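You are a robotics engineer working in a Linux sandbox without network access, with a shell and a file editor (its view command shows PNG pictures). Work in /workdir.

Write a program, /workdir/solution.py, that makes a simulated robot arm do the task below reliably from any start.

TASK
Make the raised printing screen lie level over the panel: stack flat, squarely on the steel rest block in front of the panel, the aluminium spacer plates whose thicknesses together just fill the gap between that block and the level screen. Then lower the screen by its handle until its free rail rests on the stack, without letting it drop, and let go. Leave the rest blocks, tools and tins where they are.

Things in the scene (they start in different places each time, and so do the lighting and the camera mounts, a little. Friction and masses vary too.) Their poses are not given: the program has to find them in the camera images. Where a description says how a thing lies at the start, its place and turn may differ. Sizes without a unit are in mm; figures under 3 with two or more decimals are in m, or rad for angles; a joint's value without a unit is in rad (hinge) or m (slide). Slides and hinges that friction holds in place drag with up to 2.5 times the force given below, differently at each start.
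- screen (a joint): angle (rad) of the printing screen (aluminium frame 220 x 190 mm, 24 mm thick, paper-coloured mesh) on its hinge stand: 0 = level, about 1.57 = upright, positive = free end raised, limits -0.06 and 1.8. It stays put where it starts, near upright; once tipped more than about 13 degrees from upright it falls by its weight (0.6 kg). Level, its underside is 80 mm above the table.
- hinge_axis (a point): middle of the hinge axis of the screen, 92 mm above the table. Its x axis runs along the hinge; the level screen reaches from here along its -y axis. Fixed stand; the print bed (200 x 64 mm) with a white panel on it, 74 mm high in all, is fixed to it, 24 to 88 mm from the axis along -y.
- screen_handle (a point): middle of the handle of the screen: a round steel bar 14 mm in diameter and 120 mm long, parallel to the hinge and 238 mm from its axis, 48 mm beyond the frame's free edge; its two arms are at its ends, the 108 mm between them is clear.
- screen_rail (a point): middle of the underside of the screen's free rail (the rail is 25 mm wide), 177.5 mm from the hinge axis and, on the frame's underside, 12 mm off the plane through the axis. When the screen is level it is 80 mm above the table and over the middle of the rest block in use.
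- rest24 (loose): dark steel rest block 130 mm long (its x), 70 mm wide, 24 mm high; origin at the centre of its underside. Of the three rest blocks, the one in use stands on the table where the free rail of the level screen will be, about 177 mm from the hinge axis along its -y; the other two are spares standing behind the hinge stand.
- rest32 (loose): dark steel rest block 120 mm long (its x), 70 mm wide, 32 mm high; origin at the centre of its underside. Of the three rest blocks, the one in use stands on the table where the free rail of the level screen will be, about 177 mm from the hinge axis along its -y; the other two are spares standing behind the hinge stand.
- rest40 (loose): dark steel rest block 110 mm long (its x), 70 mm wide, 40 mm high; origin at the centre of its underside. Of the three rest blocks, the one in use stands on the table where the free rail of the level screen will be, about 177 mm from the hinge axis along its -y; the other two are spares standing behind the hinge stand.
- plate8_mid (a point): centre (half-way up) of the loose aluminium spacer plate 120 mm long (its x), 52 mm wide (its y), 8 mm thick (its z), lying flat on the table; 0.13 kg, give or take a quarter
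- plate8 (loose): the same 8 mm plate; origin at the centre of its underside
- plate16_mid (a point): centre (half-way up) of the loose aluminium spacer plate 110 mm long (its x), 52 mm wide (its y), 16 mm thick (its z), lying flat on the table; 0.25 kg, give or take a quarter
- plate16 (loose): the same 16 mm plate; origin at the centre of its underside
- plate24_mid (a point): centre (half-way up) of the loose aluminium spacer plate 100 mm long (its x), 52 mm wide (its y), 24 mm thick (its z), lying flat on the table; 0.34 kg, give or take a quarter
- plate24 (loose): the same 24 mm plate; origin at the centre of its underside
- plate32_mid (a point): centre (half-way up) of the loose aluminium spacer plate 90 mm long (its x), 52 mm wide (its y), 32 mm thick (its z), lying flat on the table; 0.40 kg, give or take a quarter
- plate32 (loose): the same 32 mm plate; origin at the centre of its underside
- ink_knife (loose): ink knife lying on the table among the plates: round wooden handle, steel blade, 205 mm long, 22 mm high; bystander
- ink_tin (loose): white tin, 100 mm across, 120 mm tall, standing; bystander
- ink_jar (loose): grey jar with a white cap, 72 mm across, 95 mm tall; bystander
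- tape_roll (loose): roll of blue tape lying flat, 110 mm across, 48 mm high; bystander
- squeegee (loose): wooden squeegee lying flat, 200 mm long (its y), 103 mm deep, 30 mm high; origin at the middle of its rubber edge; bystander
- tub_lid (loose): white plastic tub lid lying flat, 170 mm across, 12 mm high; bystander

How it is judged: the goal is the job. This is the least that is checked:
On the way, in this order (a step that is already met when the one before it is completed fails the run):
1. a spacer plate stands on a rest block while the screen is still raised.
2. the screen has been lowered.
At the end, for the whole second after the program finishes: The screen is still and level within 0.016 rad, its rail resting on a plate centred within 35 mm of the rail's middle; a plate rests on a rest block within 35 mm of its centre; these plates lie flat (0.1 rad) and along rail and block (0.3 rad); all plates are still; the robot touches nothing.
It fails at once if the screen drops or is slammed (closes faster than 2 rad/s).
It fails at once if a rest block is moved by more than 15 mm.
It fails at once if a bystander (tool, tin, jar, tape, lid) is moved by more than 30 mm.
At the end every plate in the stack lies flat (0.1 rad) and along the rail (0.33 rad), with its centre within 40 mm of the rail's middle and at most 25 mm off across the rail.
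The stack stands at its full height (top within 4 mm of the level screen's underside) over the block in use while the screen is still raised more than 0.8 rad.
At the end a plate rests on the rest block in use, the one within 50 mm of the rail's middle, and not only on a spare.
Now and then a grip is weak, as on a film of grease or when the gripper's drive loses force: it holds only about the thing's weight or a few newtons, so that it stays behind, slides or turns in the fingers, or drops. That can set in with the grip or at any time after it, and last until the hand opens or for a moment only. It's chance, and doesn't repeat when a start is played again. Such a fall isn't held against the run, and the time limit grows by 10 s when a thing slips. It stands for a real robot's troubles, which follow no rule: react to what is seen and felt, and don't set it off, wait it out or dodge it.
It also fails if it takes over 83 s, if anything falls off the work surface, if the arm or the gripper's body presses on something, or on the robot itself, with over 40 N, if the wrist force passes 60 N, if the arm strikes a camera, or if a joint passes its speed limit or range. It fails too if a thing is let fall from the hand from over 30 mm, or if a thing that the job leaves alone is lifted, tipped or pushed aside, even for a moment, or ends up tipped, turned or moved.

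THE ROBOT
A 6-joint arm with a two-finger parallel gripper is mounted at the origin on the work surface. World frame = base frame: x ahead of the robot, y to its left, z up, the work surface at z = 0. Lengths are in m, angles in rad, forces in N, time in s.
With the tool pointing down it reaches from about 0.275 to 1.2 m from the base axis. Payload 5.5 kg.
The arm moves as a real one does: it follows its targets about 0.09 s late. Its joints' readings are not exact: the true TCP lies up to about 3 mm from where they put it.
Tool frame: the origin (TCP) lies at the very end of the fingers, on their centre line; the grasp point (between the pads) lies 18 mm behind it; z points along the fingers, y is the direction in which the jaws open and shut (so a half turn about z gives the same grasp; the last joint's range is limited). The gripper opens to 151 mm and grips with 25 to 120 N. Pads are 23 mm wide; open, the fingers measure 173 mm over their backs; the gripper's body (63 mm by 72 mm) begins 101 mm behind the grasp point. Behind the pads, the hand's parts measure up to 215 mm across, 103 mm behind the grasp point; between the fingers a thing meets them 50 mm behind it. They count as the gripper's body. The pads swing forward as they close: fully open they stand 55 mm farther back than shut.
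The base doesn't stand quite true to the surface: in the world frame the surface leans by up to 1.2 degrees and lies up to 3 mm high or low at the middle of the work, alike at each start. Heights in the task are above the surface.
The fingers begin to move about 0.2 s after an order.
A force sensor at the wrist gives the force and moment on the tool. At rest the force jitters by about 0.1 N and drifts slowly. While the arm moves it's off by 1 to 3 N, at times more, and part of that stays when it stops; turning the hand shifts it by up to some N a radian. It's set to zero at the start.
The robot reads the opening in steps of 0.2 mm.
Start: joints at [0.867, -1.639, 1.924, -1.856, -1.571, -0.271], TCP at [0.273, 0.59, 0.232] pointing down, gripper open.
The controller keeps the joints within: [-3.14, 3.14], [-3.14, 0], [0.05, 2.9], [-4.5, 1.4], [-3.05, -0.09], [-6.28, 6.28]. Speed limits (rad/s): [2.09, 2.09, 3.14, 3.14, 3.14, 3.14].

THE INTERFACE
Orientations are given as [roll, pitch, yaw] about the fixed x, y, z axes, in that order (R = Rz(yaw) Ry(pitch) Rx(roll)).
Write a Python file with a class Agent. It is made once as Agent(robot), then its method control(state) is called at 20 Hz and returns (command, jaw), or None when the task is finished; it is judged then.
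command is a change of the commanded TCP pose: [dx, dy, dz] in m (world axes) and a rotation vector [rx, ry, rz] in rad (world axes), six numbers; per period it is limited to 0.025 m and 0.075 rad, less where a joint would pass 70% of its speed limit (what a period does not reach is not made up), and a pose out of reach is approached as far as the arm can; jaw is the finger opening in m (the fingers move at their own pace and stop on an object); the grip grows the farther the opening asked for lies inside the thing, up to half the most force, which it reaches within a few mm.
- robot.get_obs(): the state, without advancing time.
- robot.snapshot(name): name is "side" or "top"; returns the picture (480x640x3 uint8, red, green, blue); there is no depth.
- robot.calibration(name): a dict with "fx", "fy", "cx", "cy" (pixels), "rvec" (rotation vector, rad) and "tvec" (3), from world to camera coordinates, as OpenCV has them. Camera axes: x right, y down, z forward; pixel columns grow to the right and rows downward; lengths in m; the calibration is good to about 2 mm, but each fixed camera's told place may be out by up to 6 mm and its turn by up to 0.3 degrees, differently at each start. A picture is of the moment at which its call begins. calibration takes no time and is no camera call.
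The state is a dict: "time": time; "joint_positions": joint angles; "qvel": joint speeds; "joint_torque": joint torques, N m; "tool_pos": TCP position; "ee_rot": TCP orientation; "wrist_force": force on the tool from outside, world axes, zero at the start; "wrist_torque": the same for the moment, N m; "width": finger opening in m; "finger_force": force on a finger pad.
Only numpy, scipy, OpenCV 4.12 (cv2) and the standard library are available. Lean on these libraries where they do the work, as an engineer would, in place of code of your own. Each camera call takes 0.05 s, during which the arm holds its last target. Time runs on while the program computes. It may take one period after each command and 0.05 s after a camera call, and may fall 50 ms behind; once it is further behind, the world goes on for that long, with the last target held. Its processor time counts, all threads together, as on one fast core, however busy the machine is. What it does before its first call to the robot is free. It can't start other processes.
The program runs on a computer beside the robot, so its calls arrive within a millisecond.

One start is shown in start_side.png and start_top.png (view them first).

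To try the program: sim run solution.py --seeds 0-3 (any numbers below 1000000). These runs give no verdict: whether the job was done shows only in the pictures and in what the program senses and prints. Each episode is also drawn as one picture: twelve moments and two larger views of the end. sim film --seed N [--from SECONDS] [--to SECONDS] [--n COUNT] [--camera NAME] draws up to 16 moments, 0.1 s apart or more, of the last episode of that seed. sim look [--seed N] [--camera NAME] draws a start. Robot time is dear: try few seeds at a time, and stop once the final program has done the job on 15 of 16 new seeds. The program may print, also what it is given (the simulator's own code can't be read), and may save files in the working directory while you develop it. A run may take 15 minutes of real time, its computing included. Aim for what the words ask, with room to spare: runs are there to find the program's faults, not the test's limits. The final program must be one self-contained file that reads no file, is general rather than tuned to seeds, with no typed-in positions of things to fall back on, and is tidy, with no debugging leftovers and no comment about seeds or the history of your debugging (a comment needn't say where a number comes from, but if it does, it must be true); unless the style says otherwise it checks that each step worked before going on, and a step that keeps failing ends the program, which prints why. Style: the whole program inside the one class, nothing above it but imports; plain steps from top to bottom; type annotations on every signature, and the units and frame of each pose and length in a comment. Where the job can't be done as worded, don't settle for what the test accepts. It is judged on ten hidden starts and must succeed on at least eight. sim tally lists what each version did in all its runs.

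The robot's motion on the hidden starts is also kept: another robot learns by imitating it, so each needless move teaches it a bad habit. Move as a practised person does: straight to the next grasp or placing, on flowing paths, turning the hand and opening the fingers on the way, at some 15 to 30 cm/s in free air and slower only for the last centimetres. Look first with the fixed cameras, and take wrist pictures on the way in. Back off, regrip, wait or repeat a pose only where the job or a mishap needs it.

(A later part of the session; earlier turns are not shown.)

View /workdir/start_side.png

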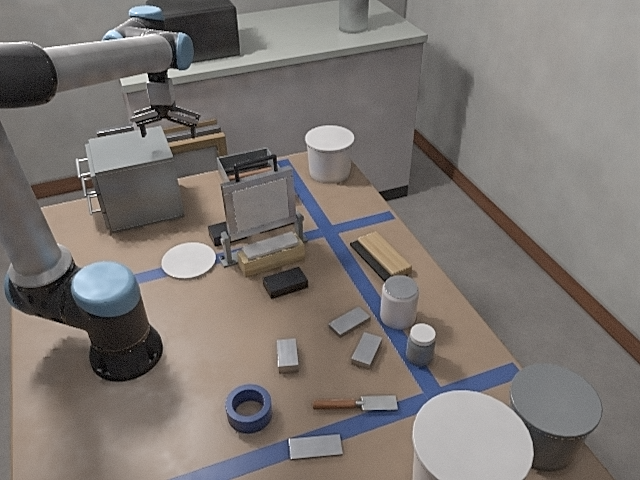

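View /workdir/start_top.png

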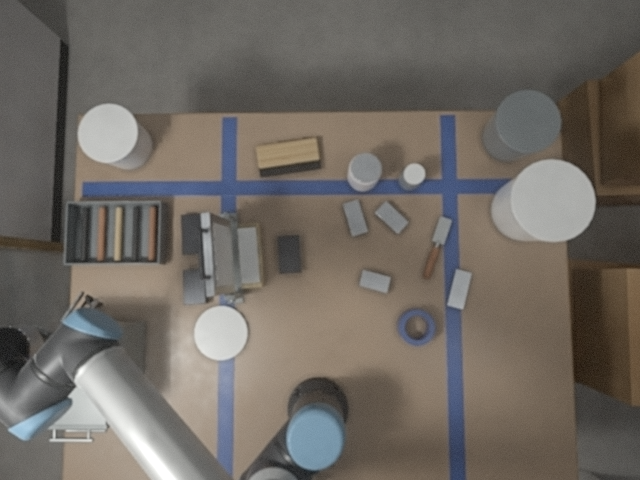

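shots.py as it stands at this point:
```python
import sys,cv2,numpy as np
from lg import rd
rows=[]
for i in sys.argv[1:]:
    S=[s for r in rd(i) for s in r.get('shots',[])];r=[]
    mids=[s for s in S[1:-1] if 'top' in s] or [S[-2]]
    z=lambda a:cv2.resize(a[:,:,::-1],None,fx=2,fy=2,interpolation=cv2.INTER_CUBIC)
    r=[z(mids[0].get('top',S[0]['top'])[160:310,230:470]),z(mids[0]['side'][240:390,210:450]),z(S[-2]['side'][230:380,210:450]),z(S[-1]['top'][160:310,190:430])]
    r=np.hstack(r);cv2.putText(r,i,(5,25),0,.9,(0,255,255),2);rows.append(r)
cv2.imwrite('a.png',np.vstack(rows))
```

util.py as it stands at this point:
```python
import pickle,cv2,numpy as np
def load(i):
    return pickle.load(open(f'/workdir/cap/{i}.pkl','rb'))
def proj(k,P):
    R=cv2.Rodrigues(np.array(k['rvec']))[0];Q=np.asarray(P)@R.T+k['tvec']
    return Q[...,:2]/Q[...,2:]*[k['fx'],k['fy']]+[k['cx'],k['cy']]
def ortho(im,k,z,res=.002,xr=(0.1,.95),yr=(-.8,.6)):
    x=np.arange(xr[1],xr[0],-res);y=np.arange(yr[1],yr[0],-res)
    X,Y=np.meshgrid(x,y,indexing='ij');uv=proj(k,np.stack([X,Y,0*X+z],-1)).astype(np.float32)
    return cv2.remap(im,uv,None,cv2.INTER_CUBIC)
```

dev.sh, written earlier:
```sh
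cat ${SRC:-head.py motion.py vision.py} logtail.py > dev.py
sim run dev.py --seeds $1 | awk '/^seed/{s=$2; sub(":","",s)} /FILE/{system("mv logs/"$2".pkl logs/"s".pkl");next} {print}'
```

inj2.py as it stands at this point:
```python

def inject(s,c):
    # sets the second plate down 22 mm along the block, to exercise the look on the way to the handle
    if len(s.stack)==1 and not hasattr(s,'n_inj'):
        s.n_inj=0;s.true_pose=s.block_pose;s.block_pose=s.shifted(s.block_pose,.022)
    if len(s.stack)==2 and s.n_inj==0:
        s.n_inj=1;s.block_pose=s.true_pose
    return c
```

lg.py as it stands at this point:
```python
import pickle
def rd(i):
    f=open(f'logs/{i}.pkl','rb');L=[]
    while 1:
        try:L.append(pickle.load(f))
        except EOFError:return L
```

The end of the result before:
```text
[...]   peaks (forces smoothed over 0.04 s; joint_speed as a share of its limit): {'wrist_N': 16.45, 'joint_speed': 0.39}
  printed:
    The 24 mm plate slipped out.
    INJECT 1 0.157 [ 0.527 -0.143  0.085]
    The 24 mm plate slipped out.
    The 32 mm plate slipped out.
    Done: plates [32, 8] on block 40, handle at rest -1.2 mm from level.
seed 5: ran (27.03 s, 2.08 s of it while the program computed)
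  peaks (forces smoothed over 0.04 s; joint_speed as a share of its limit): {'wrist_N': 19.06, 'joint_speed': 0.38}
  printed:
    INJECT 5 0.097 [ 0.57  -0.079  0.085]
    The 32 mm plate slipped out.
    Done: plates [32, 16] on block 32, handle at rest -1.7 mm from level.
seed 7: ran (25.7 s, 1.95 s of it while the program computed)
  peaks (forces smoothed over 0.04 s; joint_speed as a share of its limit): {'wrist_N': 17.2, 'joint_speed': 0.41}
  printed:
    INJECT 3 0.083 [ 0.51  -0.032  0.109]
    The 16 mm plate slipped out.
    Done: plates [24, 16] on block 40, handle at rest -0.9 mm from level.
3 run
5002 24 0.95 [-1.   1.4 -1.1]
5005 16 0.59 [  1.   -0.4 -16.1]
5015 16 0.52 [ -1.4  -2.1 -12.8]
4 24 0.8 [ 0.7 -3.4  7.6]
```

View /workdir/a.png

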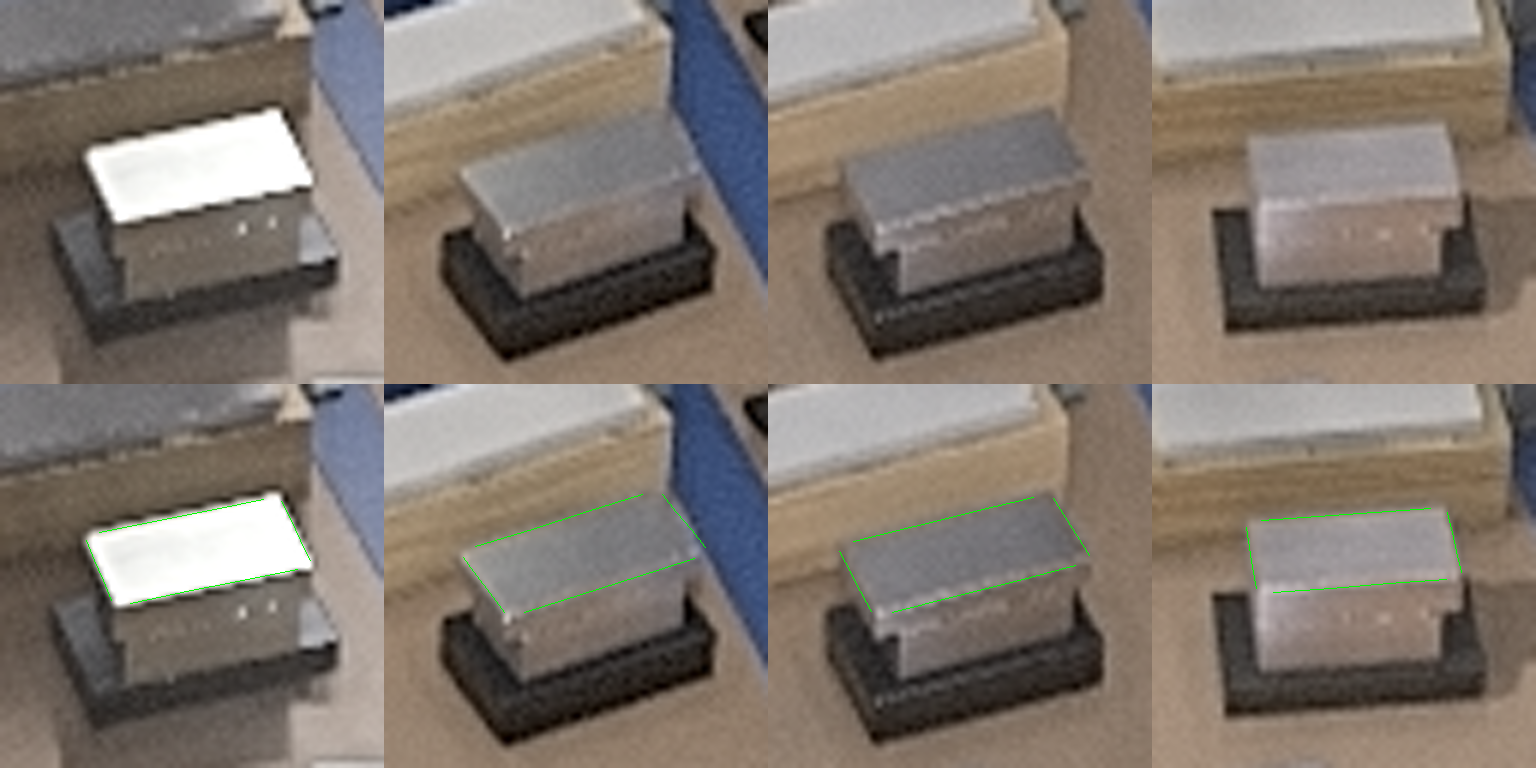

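```bash
cd /workdir; sed -i "s/if len(s.stack)==1 and not hasattr/if s.pad_force>10 and not hasattr/; s/if len(s.stack)==2 and s.n_inj==0/if len(s.stack)==1 and s.pad_force>10 and s.n_inj==0/" inj2.py; SRC="solution.py inj2.py" bash dev.sh 4 | grep -v drawn; python3 shots.py 4
```

View /workdir/a.png

```text
seed 4: ran (31.52 s, 2.12 s of it while the program computed)
  peaks (forces smoothed over 0.04 s; joint_speed as a share of its limit): {'wrist_N': 16.84, 'joint_speed': 0.45}
  printed:
    The top plate is not where it should be.
    Done: plates [32, 24] on block 24, handle at rest -1.4 mm from level.
1 run
```

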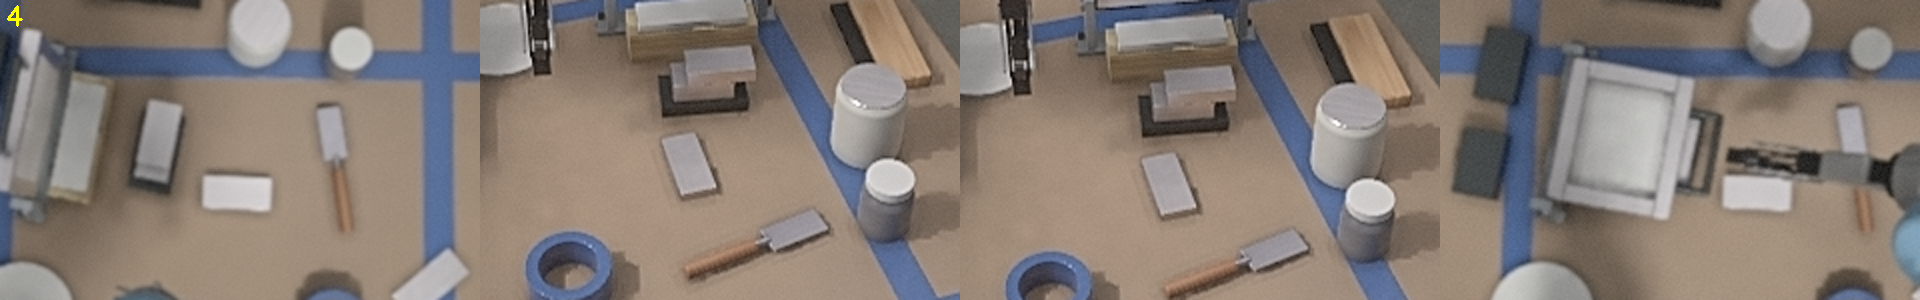

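```bash
cd /workdir; sim run solution.py --seeds 7000-7015 | tee final.txt | grep -v drawn | sed 's/(forces smoothed.*limit)//'; sim tally solution.py | tail -8; python3 - <<'E'
import re,cv2,numpy as np
P=re.findall(r'seed (\d+) drawn, picture: (\S+)',open('final.txt').read());T=[]
for s,p in P:
    im=cv2.imread(p);t=np.hstack([cv2.resize(im[800:1000,170:470],None,fx=1.2,fy=1.2),cv2.resize(im[450:675,0:300][80:200,90:210],(240,240),interpolation=cv2.INTER_CUBIC)]);cv2.putText(t,s,(5,20),0,.7,(0,255,255),2);T.append(t)
T+=[0*T[0]]*(-len(T)%3);cv2.imwrite('a.png',np.vstack([np.hstack(T[k:k+3]) for k in range(0,len(T),3)]))
E
```

View /workdir/a.png

```text
seed 7000: ran (25.08 s, 1.43 s of it while the program computed)
  peaks : {'wrist_N': 14.12, 'joint_speed': 0.46}
  printed:
    The 32 mm plate slipped out.
    Done: plates [32, 16] on block 32, handle at rest -0.9 mm from level.
seed 7001: ran (23.8 s, 1.5 s of it while the program computed)
  peaks : {'wrist_N': 12.52, 'joint_speed': 0.38}
  printed:
    Done: plates [24, 16] on block 40, handle at rest -1.3 mm from level.
seed 7002: ran (25.25 s, 1.4 s of it while the program computed)
  peaks : {'wrist_N': 16.75, 'joint_speed': 0.39}
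  printed:
    Done: plates [32, 24] on block 24, handle at rest -1.3 mm from level.
seed 7003: ran (24.28 s, 1.43 s of it while the program computed)
  peaks : {'wrist_N': 18.16, 'joint_speed': 0.5}
  printed:
    Done: plates [32, 16] on block 32, handle at rest -0.2 mm from level.
seed 7004: ran (24.17 s, 1.52 s of it while the program computed)
  peaks : {'wrist_N': 14.51, 'joint_speed': 0.42}
  printed:
    Done: plates [32, 24] on block 24, handle at rest -0.5 mm from level.
seed 7005: ran (26.28 s, 1.43 s of it while the program computed)
  peaks : {'wrist_N': 18.16, 'joint_speed': 0.43}
  printed:
    Done: plates [32, 8] on block 40, handle at rest -1.1 mm from level.
seed 7006: ran (25.2 s, 1.45 s of it while the program computed)
  peaks : {'wrist_N': 18.38, 'joint_speed': 0.43}
  printed:
    Done: plates [32, 16] on block 32, handle at rest -0.8 mm from level.
seed 7007: ran (24.52 s, 1.52 s of it while the program computed)
  peaks : {'wrist_N': 17.41, 'joint_speed': 0.5}
  printed:
    Done: plates [24, 16] on block 40, handle at rest -1.2 mm from level.
seed 7008: ran (23.98 s, 1.43 s of it while the program computed)
  peaks : {'wrist_N': 14.47, 'joint_speed': 0.39}
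  printed:
    Done: plates [32, 24] on block 24, handle at rest -1.3 mm from level.
seed 7009: ran (23.6 s, 1.4 s of it while the program computed)
  peaks : {'wrist_N': 13.66, 'joint_speed': 0.43}
  printed:
    Done: plates [32, 16] on block 32, handle at rest -1.0 mm from level.
seed 7010: ran (24.11 s, 1.46 s of it while the program computed)
  peaks : {'wrist_N': 20.47, 'joint_speed': 0.46}
  printed:
    Done: plates [32, 24] on block 24, handle at rest -0.9 mm from level.
seed 7011: ran (23.72 s, 1.43 s of it while the program computed)
  peaks : {'wrist_N': 15.4, 'joint_speed': 0.39}
  printed:
    Done: plates [32, 8] on block 40, handle at rest -1.4 mm from level.
seed 7012: ran (24.52 s, 1.47 s of it while the program computed)
  peaks : {'wrist_N': 18.97, 'joint_speed': 0.43}
  printed:
    Done: plates [32, 16] on block 32, handle at rest -1.0 mm from level.
seed 7013: ran (24.08 s, 1.48 s of it while the program computed)
  peaks : {'wrist_N': 21.76, 'joint_speed': 0.47}
  printed:
    Done: plates [32, 24] on block 24, handle at rest -1.2 mm from level.
seed 7014: ran (24.51 s, 1.46 s of it while the program computed)
  peaks : {'wrist_N': 12.34, 'joint_speed': 0.41}
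  printed:
    Done: plates [32, 16] on block 32, handle at rest -1.0 mm from level.
seed 7015: ran (26.83 s, 1.43 s of it while the program computed)
  peaks : {'wrist_N': 13.29, 'joint_speed': 0.38}
  printed:
    Done: plates [32, 8] on block 40, handle at rest -0.4 mm from level.
16 run
version 10, dev.py: 3 runs, on seeds 2,6-7; peak wrist force 19 N, highest fall 50 mm, largest shift of a thing to be left alone 0 mm
version 11, solution.py: 16 runs, on seeds 5000-5015; peak wrist force 61 N, highest fall 0 mm, largest shift of a thing to be left alone 0 mm
version 12, dev.py: 2 runs, on seeds 5005,5015; peak wrist force 19 N, highest fall 0 mm, largest shift of a thing to be left alone 0 mm
version 13, dev.py: 3 runs, on seeds 5002,5005,5015; peak wrist force 21 N, highest fall 0 mm, largest shift of a thing to be left alone 0 mm
version 14, dev.py: 1 runs, on seeds 4; peak wrist force 17 N, highest fall 0 mm, largest shift of a thing to be left alone 0 mm
version 15, dev.py: 3 runs, on seeds 2,5,7; peak wrist force 19 N, highest fall 32 mm, largest shift of a thing to be left alone 1 mm
version 16, dev.py: 1 runs, on seeds 4; peak wrist force 17 N, highest fall 0 mm, largest shift of a thing to be left alone 0 mm
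version 17, solution.py as it stands: 16 runs, on seeds 7000-7015; peak wrist force 22 N, highest fall 0 mm, largest shift of a thing to be left alone 0 mm
```

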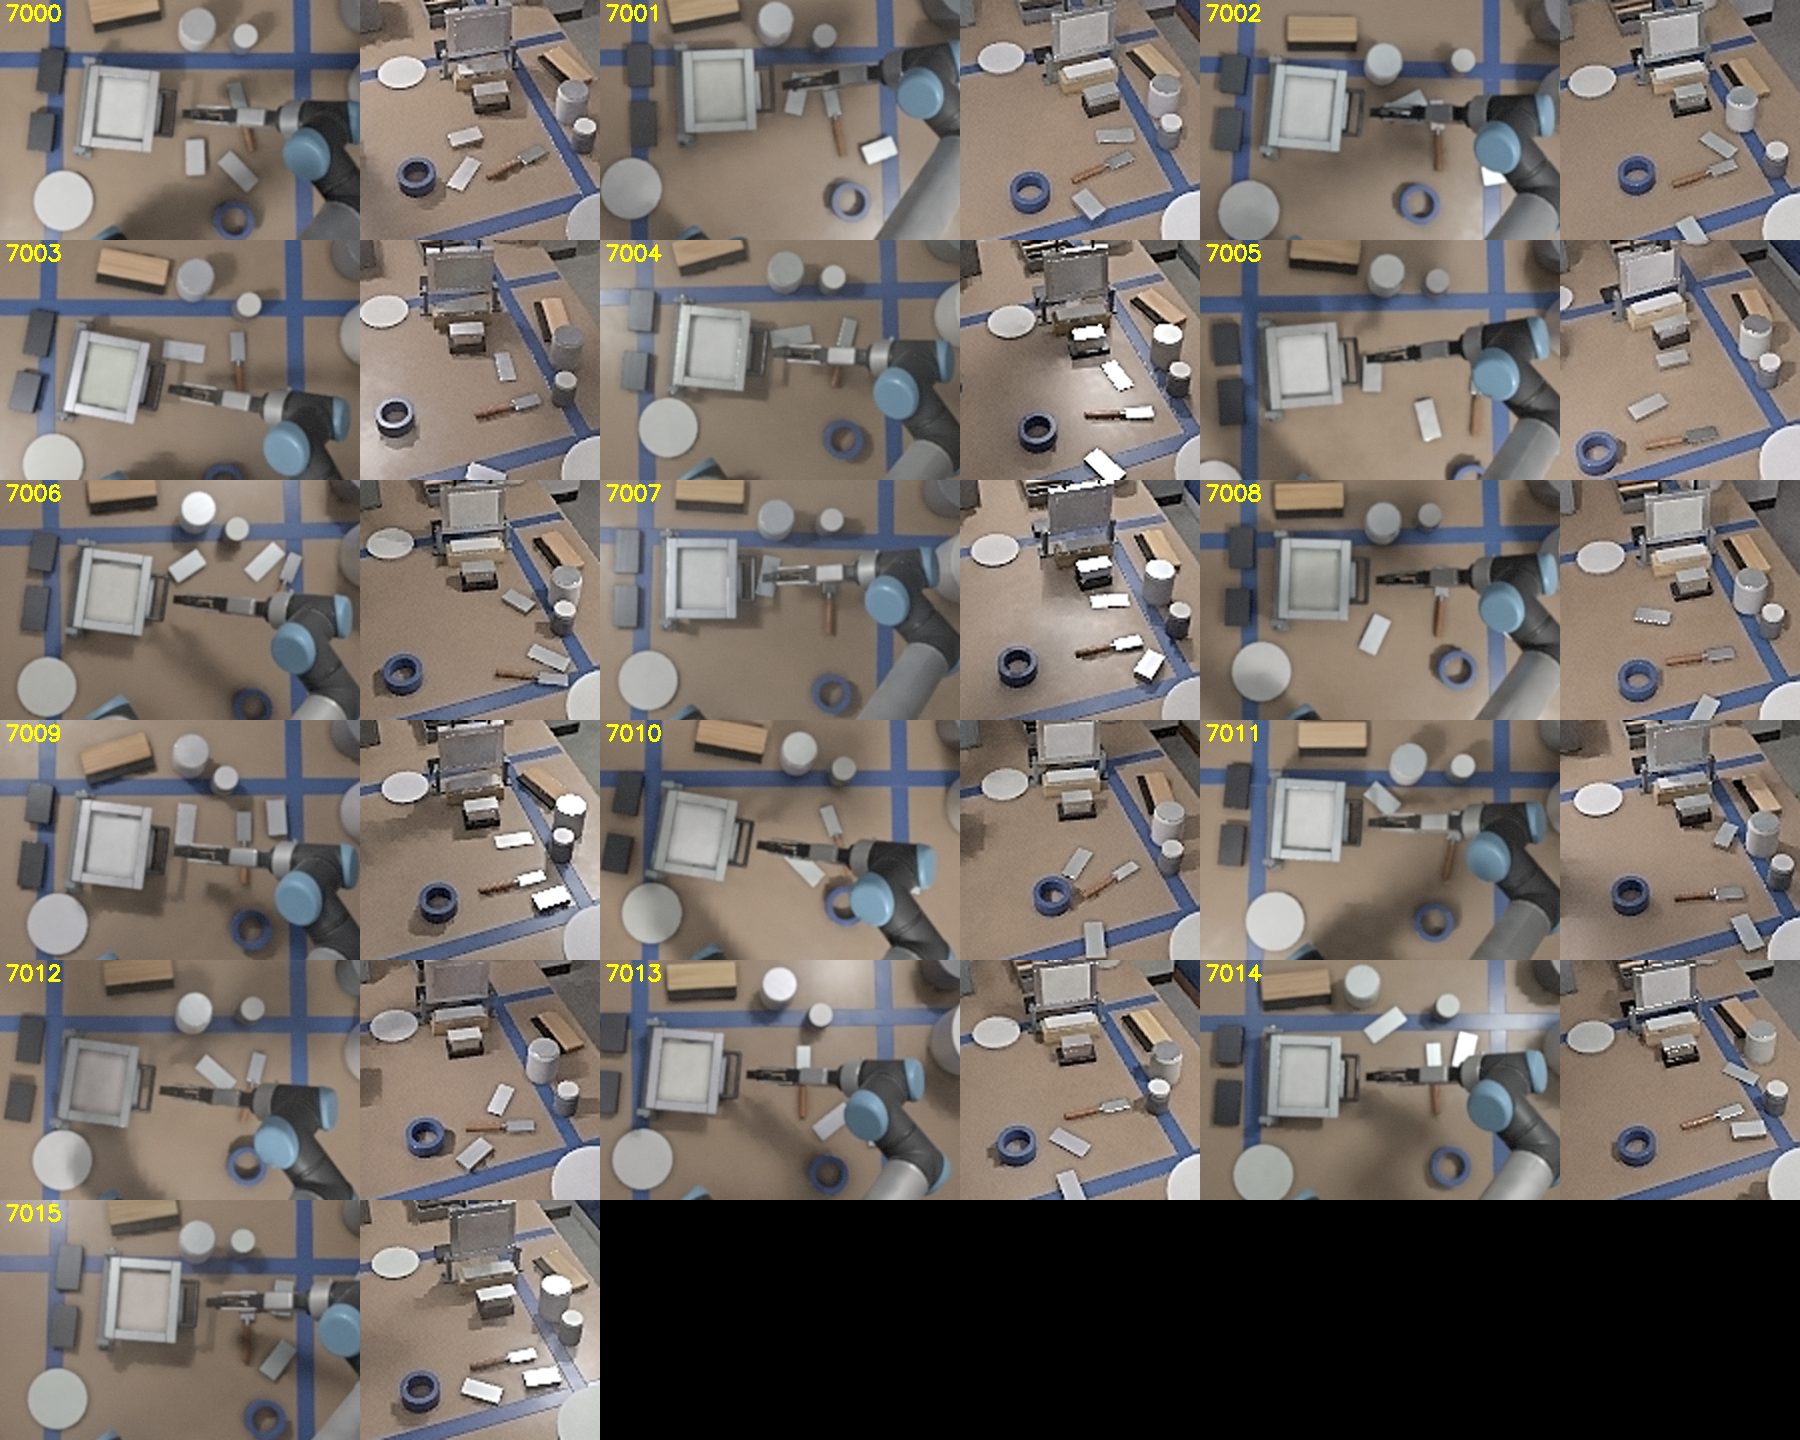

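```bash
cd /workdir; sim tally | cut -c1-220; grep -n -i "dbg\|seed\|open(" solution.py; wc -l solution.py
```

```text
versions 1-5: 52 runs
version 6, dev.py: 6 runs, on seeds 11-12,14-15,37,45; peak wrist force 18 N, highest fall 0 mm, largest shift of a thing to be left alone 5 mm
version 7, dev.py: 12 runs, on seeds 100-111; peak wrist force 74 N, highest fall 0 mm, largest shift of a thing to be left alone 1 mm
version 8, dev.py: 12 runs, on seeds 104,108,112-121; peak wrist force 20 N, highest fall 0 mm, largest shift of a thing to be left alone 0 mm
version 9, dev.py: 8 runs, on seeds 0-7; peak wrist force 20 N, highest fall 68 mm, largest shift of a thing to be left alone 0 mm
version 10, dev.py: 3 runs, on seeds 2,6-7; peak wrist force 19 N, highest fall 50 mm, largest shift of a thing to be left alone 0 mm
version 11, solution.py: 16 runs, on seeds 5000-5015; peak wrist force 61 N, highest fall 0 mm, largest shift of a thing to be left alone 0 mm
version 12, dev.py: 2 runs, on seeds 5005,5015; peak wrist force 19 N, highest fall 0 mm, largest shift of a thing to be left alone 0 mm
version 13, dev.py: 3 runs, on seeds 5002,5005,5015; peak wrist force 21 N, highest fall 0 mm, largest shift of a thing to be left alone 0 mm
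version 14, dev.py: 1 runs, on seeds 4; peak wrist force 17 N, highest fall 0 mm, largest shift of a thing to be left alone 0 mm
version 15, dev.py: 3 runs, on seeds 2,5,7; peak wrist force 19 N, highest fall 32 mm, largest shift of a thing to be left alone 1 mm
version 16, dev.py: 1 runs, on seeds 4; peak wrist force 17 N, highest fall 0 mm, largest shift of a thing to be left alone 0 mm
version 17, solution.py as it stands: 16 runs, on seeds 7000-7015; peak wrist force 22 N, highest fall 0 mm, largest shift of a thing to be left alone 0 mm
795 solution.py
```

```bash
cd /workdir; python3 - <<'E'
from util import *
rows=[]
for i in (11,12,14,15,37,45):
    e=pickle.load(open(f'logs/{i}.pkl','rb'))['end'];s=load(i);r=[]
    for c,sl in(('top',np.s_[110:340,250:500]),('side',np.s_[230:460,210:460])):
        a=np.mean(s[c],0)[sl];b=e[c][sl].astype(float);d=np.clip(128+2*(b-a),0,255);r.append(cv2.resize(d[:,:,::-1].astype(np.uint8),None,fx=2,fy=2))
    r=np.hstack(r);cv2.putText(r,str(i),(5,25),0,.9,(0,255,255),2);rows.append(r)
cv2.imwrite('a.png',np.vstack([np.hstack(rows[k:k+2]) for k in(0,2,4)]))
E
```

View /workdir/a.png

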